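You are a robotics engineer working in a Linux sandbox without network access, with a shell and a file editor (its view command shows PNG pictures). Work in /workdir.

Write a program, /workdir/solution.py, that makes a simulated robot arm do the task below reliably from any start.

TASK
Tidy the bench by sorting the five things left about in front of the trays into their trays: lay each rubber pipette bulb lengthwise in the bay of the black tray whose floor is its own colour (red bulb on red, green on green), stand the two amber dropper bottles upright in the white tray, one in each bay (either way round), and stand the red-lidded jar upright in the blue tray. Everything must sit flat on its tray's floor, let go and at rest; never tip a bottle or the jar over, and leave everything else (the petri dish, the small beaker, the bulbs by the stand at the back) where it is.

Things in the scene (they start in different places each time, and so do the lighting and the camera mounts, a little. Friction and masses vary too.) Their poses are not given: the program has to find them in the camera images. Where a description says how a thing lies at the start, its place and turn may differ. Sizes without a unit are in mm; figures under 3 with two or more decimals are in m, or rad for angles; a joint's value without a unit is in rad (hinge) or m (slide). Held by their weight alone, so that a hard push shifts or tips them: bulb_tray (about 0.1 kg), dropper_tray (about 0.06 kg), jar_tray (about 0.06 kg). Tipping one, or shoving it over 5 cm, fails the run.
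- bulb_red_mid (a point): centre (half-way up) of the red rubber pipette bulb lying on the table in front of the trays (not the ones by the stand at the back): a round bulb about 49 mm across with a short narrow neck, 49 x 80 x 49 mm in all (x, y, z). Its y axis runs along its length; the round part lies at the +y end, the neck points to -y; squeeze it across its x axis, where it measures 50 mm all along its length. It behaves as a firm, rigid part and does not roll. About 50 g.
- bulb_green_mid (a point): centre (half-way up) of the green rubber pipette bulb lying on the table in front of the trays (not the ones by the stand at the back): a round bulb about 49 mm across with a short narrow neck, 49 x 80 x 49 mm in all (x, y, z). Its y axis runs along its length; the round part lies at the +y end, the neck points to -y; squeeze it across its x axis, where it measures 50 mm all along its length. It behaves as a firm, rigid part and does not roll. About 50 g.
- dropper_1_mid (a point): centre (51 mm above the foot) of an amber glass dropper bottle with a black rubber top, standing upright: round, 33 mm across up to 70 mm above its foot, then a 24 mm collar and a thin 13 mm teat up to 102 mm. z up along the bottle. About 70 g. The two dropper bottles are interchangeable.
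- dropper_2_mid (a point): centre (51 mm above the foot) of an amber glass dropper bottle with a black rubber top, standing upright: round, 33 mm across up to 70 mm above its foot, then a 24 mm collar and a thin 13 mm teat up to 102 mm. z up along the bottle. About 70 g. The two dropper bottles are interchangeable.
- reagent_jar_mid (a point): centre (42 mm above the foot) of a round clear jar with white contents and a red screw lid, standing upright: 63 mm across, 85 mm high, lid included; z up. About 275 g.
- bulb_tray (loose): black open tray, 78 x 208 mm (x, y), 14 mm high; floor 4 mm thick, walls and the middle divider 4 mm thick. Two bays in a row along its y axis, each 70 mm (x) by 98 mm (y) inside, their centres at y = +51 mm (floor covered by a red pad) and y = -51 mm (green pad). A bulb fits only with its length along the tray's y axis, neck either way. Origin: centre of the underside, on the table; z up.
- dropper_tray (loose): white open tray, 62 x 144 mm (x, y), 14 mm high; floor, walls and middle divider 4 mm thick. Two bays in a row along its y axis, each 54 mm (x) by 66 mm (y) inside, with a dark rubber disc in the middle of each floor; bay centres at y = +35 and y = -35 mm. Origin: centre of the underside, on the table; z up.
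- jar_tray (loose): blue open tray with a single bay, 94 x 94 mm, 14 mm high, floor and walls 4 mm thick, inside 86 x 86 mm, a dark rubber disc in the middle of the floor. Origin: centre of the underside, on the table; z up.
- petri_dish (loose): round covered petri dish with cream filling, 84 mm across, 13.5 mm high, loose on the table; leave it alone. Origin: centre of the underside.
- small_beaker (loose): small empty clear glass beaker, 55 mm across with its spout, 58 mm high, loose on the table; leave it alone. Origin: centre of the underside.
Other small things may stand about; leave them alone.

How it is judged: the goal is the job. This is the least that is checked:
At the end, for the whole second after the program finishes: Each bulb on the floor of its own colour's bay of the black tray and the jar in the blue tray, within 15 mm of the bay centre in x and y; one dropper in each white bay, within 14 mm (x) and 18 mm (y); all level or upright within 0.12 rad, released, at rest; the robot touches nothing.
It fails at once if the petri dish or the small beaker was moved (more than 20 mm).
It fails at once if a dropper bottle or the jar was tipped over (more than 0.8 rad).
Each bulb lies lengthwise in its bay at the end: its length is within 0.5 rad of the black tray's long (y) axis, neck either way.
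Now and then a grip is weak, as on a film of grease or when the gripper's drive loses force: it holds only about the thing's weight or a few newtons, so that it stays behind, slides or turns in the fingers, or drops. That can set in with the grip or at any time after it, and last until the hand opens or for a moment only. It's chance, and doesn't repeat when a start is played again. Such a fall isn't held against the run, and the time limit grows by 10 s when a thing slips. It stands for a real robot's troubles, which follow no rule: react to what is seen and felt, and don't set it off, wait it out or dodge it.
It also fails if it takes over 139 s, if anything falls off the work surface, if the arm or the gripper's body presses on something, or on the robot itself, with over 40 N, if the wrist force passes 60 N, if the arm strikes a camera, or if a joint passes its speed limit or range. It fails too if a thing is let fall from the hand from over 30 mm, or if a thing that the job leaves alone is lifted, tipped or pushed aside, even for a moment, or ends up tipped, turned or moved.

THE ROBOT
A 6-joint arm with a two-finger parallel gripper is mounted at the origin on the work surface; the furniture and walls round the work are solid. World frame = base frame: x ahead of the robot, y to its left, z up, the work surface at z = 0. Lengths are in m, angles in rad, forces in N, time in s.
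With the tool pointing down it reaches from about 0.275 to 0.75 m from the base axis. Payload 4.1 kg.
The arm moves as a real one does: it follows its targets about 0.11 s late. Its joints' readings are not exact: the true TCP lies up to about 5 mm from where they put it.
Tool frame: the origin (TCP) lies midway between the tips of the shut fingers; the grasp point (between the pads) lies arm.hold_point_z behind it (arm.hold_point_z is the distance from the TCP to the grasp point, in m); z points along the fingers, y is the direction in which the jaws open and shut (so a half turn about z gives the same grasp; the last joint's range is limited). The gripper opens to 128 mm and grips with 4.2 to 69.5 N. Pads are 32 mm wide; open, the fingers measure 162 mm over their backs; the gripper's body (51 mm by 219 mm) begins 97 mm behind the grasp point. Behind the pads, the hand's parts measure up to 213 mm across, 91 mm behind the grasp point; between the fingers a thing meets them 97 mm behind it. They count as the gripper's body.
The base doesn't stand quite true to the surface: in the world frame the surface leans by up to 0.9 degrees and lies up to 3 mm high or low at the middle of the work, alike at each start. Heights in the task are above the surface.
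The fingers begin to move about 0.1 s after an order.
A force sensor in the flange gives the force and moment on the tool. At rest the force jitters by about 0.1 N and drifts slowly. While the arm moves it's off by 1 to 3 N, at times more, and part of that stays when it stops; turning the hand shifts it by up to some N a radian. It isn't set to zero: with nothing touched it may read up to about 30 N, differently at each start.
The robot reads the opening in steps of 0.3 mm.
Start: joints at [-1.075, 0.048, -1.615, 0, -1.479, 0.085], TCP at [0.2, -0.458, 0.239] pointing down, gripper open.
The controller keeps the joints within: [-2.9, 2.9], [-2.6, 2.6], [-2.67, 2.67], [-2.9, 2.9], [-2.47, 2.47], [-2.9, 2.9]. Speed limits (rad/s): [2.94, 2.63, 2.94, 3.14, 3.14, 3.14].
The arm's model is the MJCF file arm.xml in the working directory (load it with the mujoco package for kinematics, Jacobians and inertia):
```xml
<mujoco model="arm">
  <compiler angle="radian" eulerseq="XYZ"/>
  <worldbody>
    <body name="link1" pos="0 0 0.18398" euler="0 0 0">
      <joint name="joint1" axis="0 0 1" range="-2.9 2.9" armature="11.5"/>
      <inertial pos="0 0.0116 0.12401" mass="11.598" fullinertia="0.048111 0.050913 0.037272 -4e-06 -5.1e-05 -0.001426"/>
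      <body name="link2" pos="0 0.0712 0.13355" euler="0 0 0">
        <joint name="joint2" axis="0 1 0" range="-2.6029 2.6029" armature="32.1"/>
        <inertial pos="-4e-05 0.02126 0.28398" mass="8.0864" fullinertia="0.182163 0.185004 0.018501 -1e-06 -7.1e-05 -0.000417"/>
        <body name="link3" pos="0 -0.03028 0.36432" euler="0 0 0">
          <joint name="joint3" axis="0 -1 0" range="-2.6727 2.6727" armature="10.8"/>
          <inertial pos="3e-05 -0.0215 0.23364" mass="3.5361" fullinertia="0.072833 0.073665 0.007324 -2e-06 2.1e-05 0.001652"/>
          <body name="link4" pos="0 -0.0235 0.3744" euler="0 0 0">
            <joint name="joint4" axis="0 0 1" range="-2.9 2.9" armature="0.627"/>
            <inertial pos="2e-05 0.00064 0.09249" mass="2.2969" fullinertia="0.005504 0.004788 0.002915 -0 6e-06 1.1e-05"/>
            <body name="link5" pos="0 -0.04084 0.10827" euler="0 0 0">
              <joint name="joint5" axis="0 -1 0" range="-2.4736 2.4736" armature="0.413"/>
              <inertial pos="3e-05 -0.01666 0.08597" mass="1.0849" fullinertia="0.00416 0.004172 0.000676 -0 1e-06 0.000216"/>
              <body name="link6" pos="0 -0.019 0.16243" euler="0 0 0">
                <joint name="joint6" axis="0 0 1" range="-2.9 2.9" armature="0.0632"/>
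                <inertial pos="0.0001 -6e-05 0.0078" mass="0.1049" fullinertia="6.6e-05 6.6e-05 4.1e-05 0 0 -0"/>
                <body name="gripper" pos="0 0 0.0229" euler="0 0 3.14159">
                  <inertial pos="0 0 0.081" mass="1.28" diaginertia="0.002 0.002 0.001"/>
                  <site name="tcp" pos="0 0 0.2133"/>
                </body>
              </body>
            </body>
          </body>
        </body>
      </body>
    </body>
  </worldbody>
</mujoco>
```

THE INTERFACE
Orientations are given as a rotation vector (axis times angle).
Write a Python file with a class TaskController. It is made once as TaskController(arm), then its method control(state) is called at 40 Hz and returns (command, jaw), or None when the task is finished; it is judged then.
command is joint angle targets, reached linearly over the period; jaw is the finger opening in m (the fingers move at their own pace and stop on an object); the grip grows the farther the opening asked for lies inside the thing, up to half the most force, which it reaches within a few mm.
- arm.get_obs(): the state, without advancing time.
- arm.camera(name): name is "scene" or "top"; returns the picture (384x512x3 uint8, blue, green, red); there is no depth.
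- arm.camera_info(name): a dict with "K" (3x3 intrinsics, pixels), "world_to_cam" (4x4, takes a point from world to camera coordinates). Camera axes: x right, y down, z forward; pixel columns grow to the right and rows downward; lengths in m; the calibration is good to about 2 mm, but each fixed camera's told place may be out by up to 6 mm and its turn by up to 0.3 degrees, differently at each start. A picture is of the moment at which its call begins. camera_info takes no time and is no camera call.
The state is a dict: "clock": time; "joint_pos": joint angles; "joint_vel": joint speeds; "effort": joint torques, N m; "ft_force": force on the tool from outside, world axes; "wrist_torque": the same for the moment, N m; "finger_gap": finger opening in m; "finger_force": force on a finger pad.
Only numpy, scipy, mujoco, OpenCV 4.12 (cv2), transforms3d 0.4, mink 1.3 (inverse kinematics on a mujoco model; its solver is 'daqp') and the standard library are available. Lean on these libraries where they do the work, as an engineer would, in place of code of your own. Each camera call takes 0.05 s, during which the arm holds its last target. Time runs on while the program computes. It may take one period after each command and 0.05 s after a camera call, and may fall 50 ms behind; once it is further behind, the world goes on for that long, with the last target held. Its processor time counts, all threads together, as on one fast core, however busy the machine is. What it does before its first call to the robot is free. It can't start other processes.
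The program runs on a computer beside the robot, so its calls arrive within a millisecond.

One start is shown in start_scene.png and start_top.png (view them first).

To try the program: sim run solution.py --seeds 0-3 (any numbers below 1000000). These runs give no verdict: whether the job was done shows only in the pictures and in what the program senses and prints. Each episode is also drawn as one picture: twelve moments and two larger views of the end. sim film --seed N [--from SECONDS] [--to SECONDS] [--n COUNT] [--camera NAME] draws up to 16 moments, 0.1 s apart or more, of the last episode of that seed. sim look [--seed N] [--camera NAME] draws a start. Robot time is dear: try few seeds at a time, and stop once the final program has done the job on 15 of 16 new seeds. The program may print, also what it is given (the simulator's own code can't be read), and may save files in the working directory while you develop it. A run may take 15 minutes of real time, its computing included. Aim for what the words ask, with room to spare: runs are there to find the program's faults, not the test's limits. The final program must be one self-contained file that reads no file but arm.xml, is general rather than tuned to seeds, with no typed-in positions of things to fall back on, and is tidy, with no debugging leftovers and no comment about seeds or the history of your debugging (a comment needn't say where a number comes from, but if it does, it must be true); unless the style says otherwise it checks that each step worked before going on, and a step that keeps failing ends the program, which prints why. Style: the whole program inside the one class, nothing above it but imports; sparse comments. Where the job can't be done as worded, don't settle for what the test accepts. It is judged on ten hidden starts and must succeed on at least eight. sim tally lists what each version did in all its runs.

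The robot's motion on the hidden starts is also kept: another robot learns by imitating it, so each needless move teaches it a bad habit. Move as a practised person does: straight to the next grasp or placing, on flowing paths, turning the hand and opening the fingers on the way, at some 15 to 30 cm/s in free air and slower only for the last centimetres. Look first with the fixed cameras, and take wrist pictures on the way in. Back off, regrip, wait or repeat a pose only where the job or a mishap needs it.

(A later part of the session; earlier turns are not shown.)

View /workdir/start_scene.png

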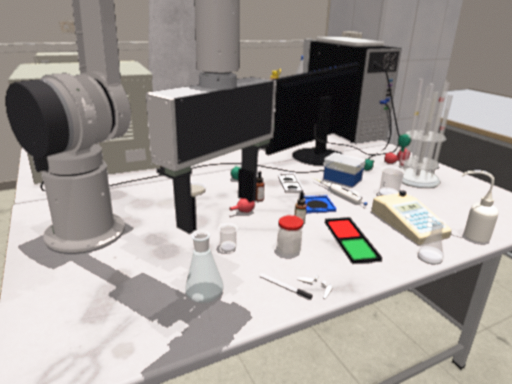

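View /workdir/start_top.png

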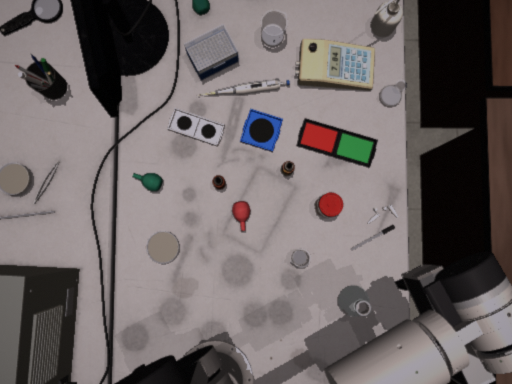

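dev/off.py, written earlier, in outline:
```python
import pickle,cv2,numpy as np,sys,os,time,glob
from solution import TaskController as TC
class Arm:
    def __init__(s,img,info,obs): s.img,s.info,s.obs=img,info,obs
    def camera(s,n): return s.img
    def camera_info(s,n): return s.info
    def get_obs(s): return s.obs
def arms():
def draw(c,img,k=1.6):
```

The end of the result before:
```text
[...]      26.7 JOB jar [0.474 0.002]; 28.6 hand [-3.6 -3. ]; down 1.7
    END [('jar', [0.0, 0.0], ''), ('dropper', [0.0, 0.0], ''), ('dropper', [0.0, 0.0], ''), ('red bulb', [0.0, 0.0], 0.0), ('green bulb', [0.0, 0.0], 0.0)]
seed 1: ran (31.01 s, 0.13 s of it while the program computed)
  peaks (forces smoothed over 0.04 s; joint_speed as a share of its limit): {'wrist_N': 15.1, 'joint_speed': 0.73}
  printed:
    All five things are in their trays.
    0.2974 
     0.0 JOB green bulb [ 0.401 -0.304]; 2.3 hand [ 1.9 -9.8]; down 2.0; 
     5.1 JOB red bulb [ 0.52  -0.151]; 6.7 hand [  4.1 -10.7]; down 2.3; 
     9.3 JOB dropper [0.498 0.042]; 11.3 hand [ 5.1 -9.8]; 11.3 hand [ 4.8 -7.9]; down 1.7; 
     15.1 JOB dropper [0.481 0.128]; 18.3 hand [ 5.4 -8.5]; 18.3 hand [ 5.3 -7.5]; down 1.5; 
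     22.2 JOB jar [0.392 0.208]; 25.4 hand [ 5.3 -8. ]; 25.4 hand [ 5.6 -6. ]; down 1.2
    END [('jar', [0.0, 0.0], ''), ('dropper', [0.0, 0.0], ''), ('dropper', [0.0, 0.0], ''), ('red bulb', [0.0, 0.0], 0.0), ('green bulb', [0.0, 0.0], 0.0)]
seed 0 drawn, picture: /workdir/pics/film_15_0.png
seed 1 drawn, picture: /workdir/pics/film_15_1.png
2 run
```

View /workdir/pics/film_15_0.png

```bash
cd /workdir; cat > dev/tr.py <<'E'
from off import *
R=pickle.load(open('dev/run_%s.pkl'%sys.argv[1],'rb'));a,b=map(float,sys.argv[2:4]);k=int(sys.argv[4]) if len(sys.argv)>4 else 1
c=TC(Arm(None,R['info'],R['log'][0][0]))
for st,p,j in R['log'][::k]:
    if a<=st['clock']<=b:
        c.state=st;m=c._measured_pose()
        print('%.3f cmd %.0f %.0f %.1f %.2f | z %.1f | jaw %.1f gap %.1f ff %.1f | F'%(st['clock'],*p[:3]*1000,p[3],m[2]*1000,j*1000,st['finger_gap']*1000,st['finger_force']),st['ft_force'].round(1))
E
python dev/tr.py 0.2599 2.3 5.6 2; echo;  python dev/tr.py 0.2599 7.2 11.6 2
```

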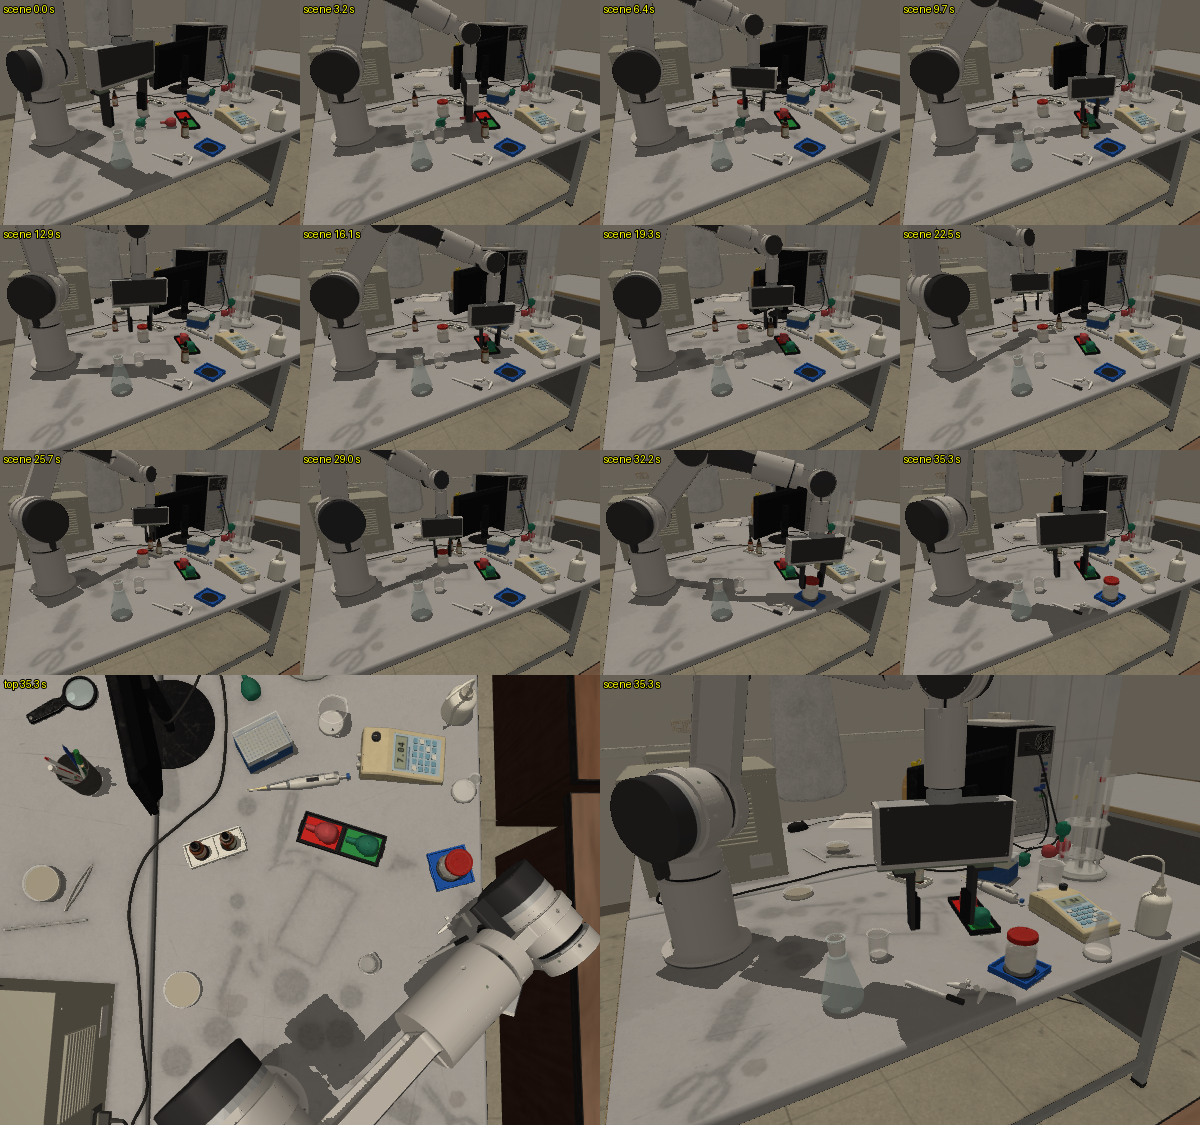

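```text
2.333 cmd 519 -193 18.0 1.17 | z 20.3 | jaw 74.0 gap 74.0 ff 0.0 | F [ -0.5   6.2 -11. ]
2.383 cmd 519 -193 18.0 1.17 | z 18.1 | jaw 62.0 gap 74.0 ff 0.0 | F [ -1.4   5.  -11.5]
2.433 cmd 519 -193 18.0 1.17 | z 17.4 | jaw 62.0 gap 74.0 ff 0.0 | F [ -1.1   5.3 -10.7]
2.483 cmd 519 -193 18.0 1.17 | z 17.6 | jaw 60.0 gap 74.0 ff 0.0 | F [ -1.    5.  -10.4]
2.583 cmd 519 -193 18.0 1.17 | z 18.7 | jaw 54.0 gap 64.5 ff 0.0 | F [-0.3  5.3 -9.8]
2.633 cmd 519 -193 18.0 1.17 | z 19.0 | jaw 48.0 gap 63.0 ff 0.0 | F [-0.5  5.3 -9.8]
2.683 cmd 519 -193 18.0 1.17 | z 19.1 | jaw 42.0 gap 59.9 ff 0.0 | F [ -0.5   5.2 -10.1]
2.733 cmd 519 -193 18.0 1.17 | z 19.1 | jaw 42.0 gap 55.0 ff 0.0 | F [ -0.5   5.4 -10.3]
2.783 cmd 519 -193 18.0 1.17 | z 19.1 | jaw 42.0 gap 49.4 ff 0.2 | F [ -0.3   4.3 -10.5]
2.833 cmd 519 -193 18.3 1.17 | z 19.1 | jaw 42.0 gap 49.2 ff 34.7 | F [-0.5  5.2 -9.6]
2.883 cmd 519 -193 19.8 1.17 | z 19.1 | jaw 42.0 gap 49.2 ff 34.7 | F [-1.2  5.4 -6.4]
2.933 cmd 519 -193 23.7 1.17 | z 19.1 | jaw 42.0 gap 49.2 ff 34.7 | F [-1.   5.4 -5.8]
2.983 cmd 519 -193 30.0 1.17 | z 19.3 | jaw 42.0 gap 49.2 ff 34.7 | F [ -0.1   4.9 -11.3]
3.033 cmd 519 -193 37.6 1.17 | z 20.5 | jaw 42.0 gap 49.2 ff 34.7 | F [  0.1   4.8 -11.4]
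3.083 cmd 519 -193 45.5 1.17 | z 24.0 | jaw 42.0 gap 49.2 ff 34.7 | F [ -0.3   6.4 -11.8]
3.133 cmd 519 -193 53.4 1.17 | z 30.2 | jaw 42.0 gap 49.2 ff 34.7 | F [ -1.5   5.  -12.3]
3.183 cmd 520 -192 61.0 1.16 | z 38.6 | jaw 42.0 gap 49.2 ff 34.7 | F [ -1.3   4.5 -12.1]
3.233 cmd 521 -192 67.3 1.14 | z 48.3 | jaw 42.0 gap 49.2 ff 34.7 | F [ -0.    4.4 -11.6]
3.283 cmd 525 -190 71.2 1.10 | z 58.1 | jaw 42.0 gap 49.2 ff 34.7 | F [ -0.4   4.7 -10.5]
3.333 cmd 530 -188 72.7 1.05 | z 67.0 | jaw 42.0 gap 49.2 ff 34.7 | F [ -0.8   4.3 -10.5]
3.383 cmd 536 -185 73.0 0.98 | z 73.9 | jaw 42.0 gap 49.2 ff 34.7 | F [ -1.5   4.8 -10. ]
3.433 cmd 544 -181 73.0 0.89 | z 78.4 | jaw 42.0 gap 49.2 ff 34.7 | F [-1.7  5.2 -8.1]
3.483 cmd 551 -178 73.0 0.81 | z 80.5 | jaw 42.0 gap 49.2 ff 34.7 | F [ -0.7   6.7 -10.1]
3.533 cmd 559 -174 73.0 0.73 | z 80.6 | jaw 42.0 gap 49.2 ff 34.7 | F [  1.    5.8 -12.1]
3.583 cmd 567 -170 73.0 0.64 | z 79.7 | jaw 42.0 gap 49.2 ff 34.7 | F [  0.6   5.5 -10.3]
3.633 cmd 574 -167 73.0 0.56 | z 78.3 | jaw 42.0 gap 49.2 ff 34.7 | F [ -0.2   5.6 -13. ]
3.683 cmd 582 -163 73.0 0.47 | z 77.0 | jaw 42.0 gap 49.2 ff 34.7 | F [  1.7   5.6 -10.4]
3.733 cmd 590 -160 73.0 0.39 | z 76.1 | jaw 42.0 gap 49.2 ff 34.7 | F [  1.9   6.1 -10.7]
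3.783 cmd 598 -156 73.0 0.30 | z 75.7 | jaw 42.0 gap 49.2 ff 21.3 | F [ 2.5  5.4 -9.3]
3.833 cmd 605 -153 73.0 0.22 | z 75.7 | jaw 42.0 gap 49.2 ff 17.0 | F [ 3.8  5.4 -9.7]
3.883 cmd 613 -149 73.0 0.13 | z 75.9 | jaw 42.0 gap 49.2 ff 16.6 | F [  4.8   5.5 -10.8]
3.933 cmd 621 -146 73.0 0.05 | z 76.2 | jaw 42.0 gap 49.2 ff 16.5 | F [  2.3   6.7 -12. ]
3.983 cmd 628 -142 72.9 -0.03 | z 76.4 | jaw 42.0 gap 49.2 ff 16.5 | F [ 2.6  6.  -9. ]
4.033 cmd 636 -139 72.6 -0.12 | z 76.6 | jaw 42.0 gap 49.2 ff 16.5 | F [ 3.2  5.7 -9.4]
4.083 cmd 642 -136 71.5 -0.19 | z 76.6 | jaw 47.7 gap 49.2 ff 16.5 | F [  5.7   3.3 -10.1]
4.133 cmd 647 -133 69.4 -0.25 | z 76.5 | jaw 47.7 gap 49.2 ff 16.5 | F [  5.5   1.4 -10.7]
4.183 cmd 651 -132 66.1 -0.28 | z 75.8 | jaw 47.7 gap 49.2 ff 16.5 | F [  6.4   2.7 -10. ]
4.233 cmd 652 -131 62.0 -0.30 | z 74.4 | jaw 47.7 gap 49.2 ff 34.7 | F [ 6.4  3.  -9. ]
4.283 cmd 653 -131 57.4 -0.31 | z 71.8 | jaw 47.7 gap 49.2 ff 34.7 | F [ 7.   4.7 -9.7]
4.333 cmd 653 -131 52.6 -0.31 | z 68.0 | jaw 47.7 gap 49.2 ff 34.7 | F [ 6.2  4.5 -9.9]
4.383 cmd 653 -131 47.8 -0.31 | z 63.2 | jaw 47.7 gap 49.2 ff 34.7 | F [  5.2   5.1 -10.6]
4.433 cmd 653 -131 43.0 -0.31 | z 58.1 | jaw 47.7 gap 49.2 ff 34.8 | F [  6.3   4.6 -10. ]
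4.483 cmd 653 -131 38.3 -0.31 | z 52.8 | jaw 47.7 gap 49.2 ff 34.7 | F [  6.2   5.  -10.6]
4.533 cmd 653 -131 33.8 -0.31 | z 47.5 | jaw 47.7 gap 49.2 ff 34.8 | F [  6.6   5.1 -11. ]
4.583 cmd 653 -131 30.1 -0.31 | z 42.5 | jaw 47.7 gap 49.2 ff 34.7 | F [  6.4   3.9 -10.6]
4.633 cmd 653 -131 27.4 -0.31 | z 37.7 | jaw 47.7 gap 49.2 ff 34.7 | F [  6.5   4.5 -10.9]
4.683 cmd 653 -131 25.9 -0.31 | z 33.4 | jaw 47.7 gap 49.2 ff 34.7 | F [  5.7   2.6 -10. ]
4.733 cmd 653 -131 25.2 -0.31 | z 29.6 | jaw 47.7 gap 49.2 ff 34.7 | F [  6.8   3.6 -10.3]
4.783 cmd 653 -131 24.6 -0.31 | z 26.7 | jaw 47.7 gap 49.2 ff 34.7 | F [  5.8   3.6 -11.3]
4.833 cmd 653 -131 24.0 -0.31 | z 25.0 | jaw 47.7 gap 49.2 ff 34.7 | F [  6.3   4.  -11.2]
4.883 cmd 653 -131 23.4 -0.31 | z 24.2 | jaw 47.7 gap 49.2 ff 34.7 | F [  6.2   3.8 -10.7]
4.933 cmd 653 -131 22.8 -0.31 | z 24.1 | jaw 47.7 gap 49.2 ff 34.7 | F [  6.5   4.7 -10.7]
4.983 cmd 653 -131 22.2 -0.31 | z 24.0 | jaw 47.7 gap 49.2 ff 34.7 | F [  6.3   4.1 -10.8]
5.033 cmd 653 -131 21.6 -0.31 | z 23.9 | jaw 47.7 gap 49.2 ff 34.7 | F [  6.1   4.  -10.6]
5.083 cmd 653 -131 23.7 -0.31 | z 23.7 | jaw 66.0 gap 49.2 ff 34.8 | F [ 4.4  3.3 -4.5]
5.133 cmd 653 -131 23.7 -0.31 | z 23.6 | jaw 66.0 gap 49.2 ff 34.8 | F [3.  4.1 3.1]
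5.183 cmd 653 -131 23.7 -0.31 | z 23.7 | jaw 66.0 gap 49.2 ff 34.8 | F [ 4.5  4.9 -1.8]
5.233 cmd 653 -131 23.7 -0.31 | z 23.7 | jaw 66.0 gap 53.5 ff 0.0 | F [ 6.3  3.7 -9.4]
5.283 cmd 653 -131 23.8 -0.31 | z 23.7 | jaw 66.0 gap 60.9 ff 0.0 | F [  6.1   3.8 -10.3]
5.333 cmd 653 -131 24.8 -0.31 | z 23.7 | jaw 66.0 gap 64.3 ff 0.0 | F [  5.9   4.  -10.3]
5.383 cmd 653 -131 28.2 -0.31 | z 23.7 | jaw 66.0 gap 65.3 ff 0.0 | F [ 6.4  4.4 -9.8]
5.433 cmd 653 -131 35.0 -0.31 | z 23.9 | jaw 66.0 gap 65.8 ff 0.0 | F [  6.4   3.7 -10.7]
5.483 cmd 653 -131 44.3 -0.31 | z 25.1 | jaw 66.0 gap 66.0 ff 0.0 | F [  6.3   3.5 -11.5]
5.533 cmd 653 -131 54.4 -0.31 | z 28.6 | jaw 66.0 gap 66.0 ff 0.0 | F [  6.5   3.7 -11.7]
5.583 cmd 652 -131 63.7 -0.31 | z 35.4 | jaw 66.0 gap 66.0 ff 0.0 | F [  4.9   4.  -11.3]

7.283 cmd 405 -121 18.0 -0.90 | z 19.0 | jaw 54.0 gap 64.5 ff 0.0 | F [  8.    1.3 -10. ]
7.333 cmd 405 -121 18.0 -0.90 | z 19.6 | jaw 48.0 gap 63.0 ff 0.0 | F [  7.5   0.7 -10.3]
7.383 cmd 405 -121 18.0 -0.90 | z 19.7 | jaw 42.0 gap 59.9 ff 0.0 | F [  7.6   0.6 -10. ]
7.433 cmd 405 -121 18.0 -0.90 | z 19.7 | jaw 42.0 gap 55.0 ff 0.0 | F [  7.6   0.8 -10. ]
7.483 cmd 405 -121 18.0 -0.90 | z 19.5 | jaw 42.0 gap 49.4 ff 0.0 | F [  7.    1.6 -10. ]
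7.533 cmd 405 -121 18.3 -0.90 | z 19.5 | jaw 42.0 gap 49.2 ff 34.7 | F [3.5 3.6 9.4]
7.583 cmd 405 -121 19.8 -0.90 | z 19.5 | jaw 42.0 gap 49.2 ff 34.7 | F [3.9 2.5 2.3]
7.633 cmd 405 -121 23.7 -0.90 | z 19.5 | jaw 42.0 gap 49.2 ff 34.7 | F [ 6.3  1.2 -4.2]
7.683 cmd 405 -121 30.0 -0.90 | z 19.7 | jaw 42.0 gap 49.2 ff 34.7 | F [  7.6   1.1 -11.2]
7.733 cmd 405 -121 37.6 -0.90 | z 21.1 | jaw 42.0 gap 49.2 ff 34.7 | F [  7.3   2.3 -12.1]
7.783 cmd 405 -121 45.4 -0.90 | z 24.7 | jaw 42.0 gap 49.2 ff 34.7 | F [  7.5   2.5 -12.8]
7.833 cmd 406 -121 53.3 -0.90 | z 30.8 | jaw 42.0 gap 49.2 ff 34.7 | F [  7.2   2.2 -11.4]
7.883 cmd 406 -121 61.1 -0.89 | z 39.0 | jaw 42.0 gap 49.2 ff 34.7 | F [  7.    2.2 -10. ]
7.933 cmd 409 -123 68.9 -0.89 | z 48.1 | jaw 42.0 gap 49.2 ff 34.7 | F [ 7.1  3.6 -9.8]
7.983 cmd 415 -125 76.8 -0.87 | z 57.3 | jaw 42.0 gap 49.2 ff 34.7 | F [  5.5   1.  -10.4]
8.033 cmd 423 -130 84.6 -0.85 | z 66.3 | jaw 42.0 gap 49.2 ff 34.7 | F [  6.5   1.1 -11.2]
8.083 cmd 434 -135 92.4 -0.82 | z 75.0 | jaw 42.0 gap 49.2 ff 34.7 | F [  6.    3.3 -10.2]
8.133 cmd 446 -141 100.0 -0.79 | z 83.7 | jaw 42.0 gap 49.2 ff 34.7 | F [  4.8   1.6 -10.8]
8.183 cmd 458 -147 106.3 -0.75 | z 92.4 | jaw 42.0 gap 49.2 ff 34.7 | F [  5.4   3.5 -10.1]
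8.233 cmd 470 -153 110.2 -0.72 | z 100.6 | jaw 42.0 gap 49.2 ff 34.7 | F [ 5.9  2.1 -8.5]
8.283 cmd 483 -159 111.7 -0.69 | z 107.9 | jaw 42.0 gap 49.2 ff 34.7 | F [  7.9   2.5 -10.3]
8.333 cmd 495 -165 112.0 -0.65 | z 113.3 | jaw 42.0 gap 49.2 ff 34.7 | F [ 7.6 -0.7 -7.7]
8.383 cmd 507 -172 112.0 -0.62 | z 116.2 | jaw 42.0 gap 49.2 ff 34.7 | F [ 6.4  1.6 -7.4]
8.433 cmd 520 -178 112.0 -0.59 | z 116.9 | jaw 42.0 gap 49.2 ff 34.7 | F [ 6.   0.9 -9.4]
8.483 cmd 532 -184 112.0 -0.55 | z 116.2 | jaw 42.0 gap 49.2 ff 34.7 | F [ 6.5  1.9 -8.6]
8.533 cmd 545 -190 112.0 -0.52 | z 114.9 | jaw 42.0 gap 49.2 ff 34.7 | F [  7.    4.6 -11.6]
8.583 cmd 557 -196 112.0 -0.49 | z 113.8 | jaw 42.0 gap 49.2 ff 34.7 | F [  6.8   3.1 -12.5]
8.633 cmd 569 -202 112.0 -0.45 | z 113.3 | jaw 42.0 gap 49.2 ff 34.7 | F [  7.1   0.7 -12.3]
8.683 cmd 582 -208 111.9 -0.42 | z 113.2 | jaw 42.0 gap 49.2 ff 34.7 | F [  6.6   2.1 -12.1]
8.733 cmd 594 -214 111.6 -0.39 | z 113.4 | jaw 42.0 gap 49.2 ff 34.7 | F [ 8.6  4.  -9.4]
8.783 cmd 604 -220 110.4 -0.36 | z 113.7 | jaw 47.7 gap 49.2 ff 34.7 | F [  9.4   3.8 -10.3]
8.833 cmd 612 -224 108.2 -0.34 | z 113.8 | jaw 47.7 gap 49.2 ff 34.7 | F [  6.2   3.9 -11.5]
8.883 cmd 618 -227 104.9 -0.32 | z 113.2 | jaw 47.7 gap 49.2 ff 34.7 | F [  6.6   3.6 -10.7]
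8.933 cmd 621 -228 100.6 -0.31 | z 111.6 | jaw 47.7 gap 49.2 ff 34.7 | F [ 4.6  3.2 -9. ]
8.983 cmd 622 -228 95.8 -0.31 | z 108.4 | jaw 47.7 gap 49.2 ff 34.7 | F [ 7.3  2.7 -8.1]
9.033 cmd 622 -228 90.9 -0.31 | z 103.9 | jaw 47.7 gap 49.2 ff 34.7 | F [ 8.   1.9 -7.7]
9.083 cmd 622 -228 85.9 -0.31 | z 98.3 | jaw 47.7 gap 49.2 ff 34.7 | F [ 6.3  2.6 -9.3]
9.133 cmd 622 -228 80.9 -0.31 | z 92.6 | jaw 47.7 gap 49.2 ff 24.0 | F [ 7.5  3.6 -9.7]
9.183 cmd 622 -228 76.0 -0.31 | z 87.5 | jaw 47.7 gap 49.2 ff 20.3 | F [ 6.4  3.4 -9.9]
9.233 cmd 622 -228 71.0 -0.31 | z 83.0 | jaw 47.7 gap 49.2 ff 19.9 | F [  5.3   4.4 -11.1]
9.283 cmd 622 -228 66.0 -0.31 | z 79.1 | jaw 47.7 gap 49.2 ff 19.8 | F [  6.1   3.9 -10.1]
9.333 cmd 622 -228 61.0 -0.31 | z 75.6 | jaw 47.7 gap 49.2 ff 19.8 | F [  6.7   4.3 -10.6]
9.383 cmd 622 -228 56.1 -0.31 | z 71.8 | jaw 47.7 gap 49.2 ff 19.8 | F [ 6.2  3.9 -9.8]
9.433 cmd 622 -228 51.1 -0.31 | z 67.3 | jaw 47.7 gap 49.2 ff 19.8 | F [ 6.1  4.6 -8.9]
9.483 cmd 622 -228 46.1 -0.31 | z 61.8 | jaw 47.7 gap 49.2 ff 19.8 | F [ 6.7  3.8 -9.5]
9.533 cmd 622 -228 41.2 -0.31 | z 55.8 | jaw 47.7 gap 49.2 ff 19.8 | F [  7.2   3.9 -10.5]
9.583 cmd 622 -228 36.4 -0.31 | z 49.6 | jaw 47.7 gap 49.2 ff 19.8 | F [  6.7   4.  -10. ]
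9.633 cmd 622 -228 32.1 -0.31 | z 43.5 | jaw 47.7 gap 49.2 ff 19.8 | F [  7.4   3.5 -10.2]
9.683 cmd 622 -228 28.8 -0.31 | z 38.0 | jaw 47.7 gap 49.2 ff 19.8 | F [  7.    3.5 -10.4]
9.733 cmd 622 -228 26.6 -0.31 | z 33.1 | jaw 47.7 gap 49.2 ff 19.8 | F [  6.6   4.  -10.9]
9.783 cmd 622 -228 25.4 -0.31 | z 29.1 | jaw 47.7 gap 49.2 ff 19.8 | F [  6.1   3.8 -10.9]
9.833 cmd 622 -228 24.9 -0.31 | z 26.3 | jaw 47.7 gap 49.2 ff 19.8 | F [  6.6   4.4 -10.4]
9.883 cmd 622 -228 24.3 -0.31 | z 24.6 | jaw 47.7 gap 49.2 ff 19.8 | F [  5.9   3.6 -10.8]
9.933 cmd 622 -228 23.7 -0.31 | z 24.1 | jaw 47.7 gap 49.2 ff 19.8 | F [ 5.5  4.2 -9.6]
9.983 cmd 622 -228 23.1 -0.31 | z 24.1 | jaw 47.7 gap 49.2 ff 19.8 | F [  5.8   3.8 -10. ]
10.033 cmd 622 -228 22.5 -0.31 | z 24.1 | jaw 47.7 gap 49.2 ff 19.8 | F [  5.9   4.4 -10.7]
10.083 cmd 622 -228 21.9 -0.31 | z 24.1 | jaw 47.7 gap 49.2 ff 19.8 | F [  6.2   4.7 -10.2]
10.133 cmd 622 -228 21.3 -0.31 | z 24.0 | jaw 47.7 gap 49.2 ff 19.8 | F [ 6.7  4.5 -9.8]
10.183 cmd 622 -228 20.7 -0.31 | z 23.7 | jaw 47.7 gap 49.2 ff 19.8 | F [ 5.8  4.7 -7.6]
10.233 cmd 622 -228 20.1 -0.31 | z 23.1 | jaw 47.7 gap 49.2 ff 19.8 | F [ 5.5  4.4 -7.6]
10.283 cmd 622 -228 19.5 -0.31 | z 22.4 | jaw 47.7 gap 49.2 ff 19.8 | F [ 6.5  3.6 -7.8]
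10.333 cmd 622 -228 18.9 -0.31 | z 21.5 | jaw 47.7 gap 49.2 ff 19.8 | F [ 7.6  3.7 -7.9]
10.383 cmd 622 -228 18.3 -0.31 | z 20.6 | jaw 47.7 gap 49.2 ff 19.8 | F [ 6.7  3.8 -7.9]
10.433 cmd 622 -228 17.7 -0.31 | z 19.7 | jaw 47.7 gap 49.2 ff 19.8 | F [ 7.3  4.  -8. ]
10.483 cmd 622 -228 17.1 -0.31 | z 18.8 | jaw 47.7 gap 49.2 ff 19.8 | F [ 7.5  4.3 -7.9]
10.533 cmd 622 -228 16.5 -0.31 | z 18.1 | jaw 47.7 gap 49.2 ff 19.8 | F [ 7.1  3.9 -7.8]
10.583 cmd 622 -228 15.9 -0.31 | z 17.4 | jaw 47.7 gap 49.2 ff 19.8 | F [ 7.   4.  -7.6]
10.633 cmd 622 -228 15.9 -0.31 | z 16.8 | jaw 66.0 gap 49.2 ff 19.8 | F [ 7.5  3.4 -7.4]
10.683 cmd 622 -228 15.9 -0.31 | z 16.2 | jaw 66.0 gap 49.2 ff 19.8 | F [ 7.7  3.8 -7.3]
10.733 cmd 622 -228 15.9 -0.31 | z 15.8 | jaw 66.0 gap 50.7 ff 0.0 | F [ 6.2  3.9 -9.9]
10.783 cmd 622 -228 15.9 -0.31 | z 15.5 | jaw 66.0 gap 57.6 ff 0.0 | F [ 5.8  3.8 -9.4]
10.833 cmd 622 -228 16.2 -0.31 | z 15.4 | jaw 66.0 gap 63.0 ff 0.0 | F [ 6.1  4.  -9.4]
10.883 cmd 622 -228 18.3 -0.31 | z 15.4 | jaw 66.0 gap 65.0 ff 0.0 | F [ 6.2  4.3 -8.9]
10.933 cmd 622 -228 23.7 -0.31 | z 15.4 | jaw 66.0 gap 65.5 ff 0.0 | F [ 6.5  4.  -9.6]
10.983 cmd 622 -228 32.2 -0.31 | z 15.9 | jaw 66.0 gap 65.8 ff 0.0 | F [  7.1   3.7 -10.7]
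11.033 cmd 622 -228 42.5 -0.31 | z 18.1 | jaw 66.0 gap 66.0 ff 0.0 | F [  6.5   3.4 -11.6]
11.083 cmd 622 -228 53.1 -0.31 | z 23.4 | jaw 66.0 gap 66.0 ff 0.0 | F [  5.8   3.2 -13.6]
11.133 cmd 622 -228 63.7 -0.31 | z 32.3 | jaw 66.0 gap 66.0 ff 0.0 | F [  5.1   3.4 -11.2]
11.183 cmd 622 -228 74.3 -0.31 | z 43.8 | jaw 66.0 gap 66.0 ff 0.0 | F [  5.    5.  -12.6]
11.233 cmd 622 -228 85.0 -0.31 | z 56.4 | jaw 66.0 gap 66.0 ff 0.0 | F [ 5.6  5.6 -9.9]
11.283 cmd 622 -228 95.6 -0.31 | z 69.1 | jaw 66.0 gap 66.0 ff 0.0 | F [ 5.7  4.  -9.6]
11.333 cmd 622 -229 106.2 -0.31 | z 81.1 | jaw 66.0 gap 66.0 ff 0.0 | F [  5.    3.8 -10. ]
11.383 cmd 620 -229 116.9 -0.31 | z 92.3 | jaw 66.0 gap 66.0 ff 0.0 | F [ 6.   3.6 -9.9]
11.433 cmd 617 -229 127.5 -0.31 | z 103.0 | jaw 66.0 gap 66.0 ff 0.0 | F [  6.9   3.3 -12. ]
11.483 cmd 611 -229 138.1 -0.31 | z 113.2 | jaw 66.0 gap 66.0 ff 0.0 | F [  6.7   4.1 -11.7]
11.533 cmd 601 -229 148.7 -0.31 | z 123.2 | jaw 66.0 gap 66.0 ff 0.0 | F [  7.3   3.4 -10.3]
11.583 cmd 588 -230 158.3 -0.31 | z 132.8 | jaw 66.0 gap 66.0 ff 0.0 | F [  7.5   4.7 -10.8]
```

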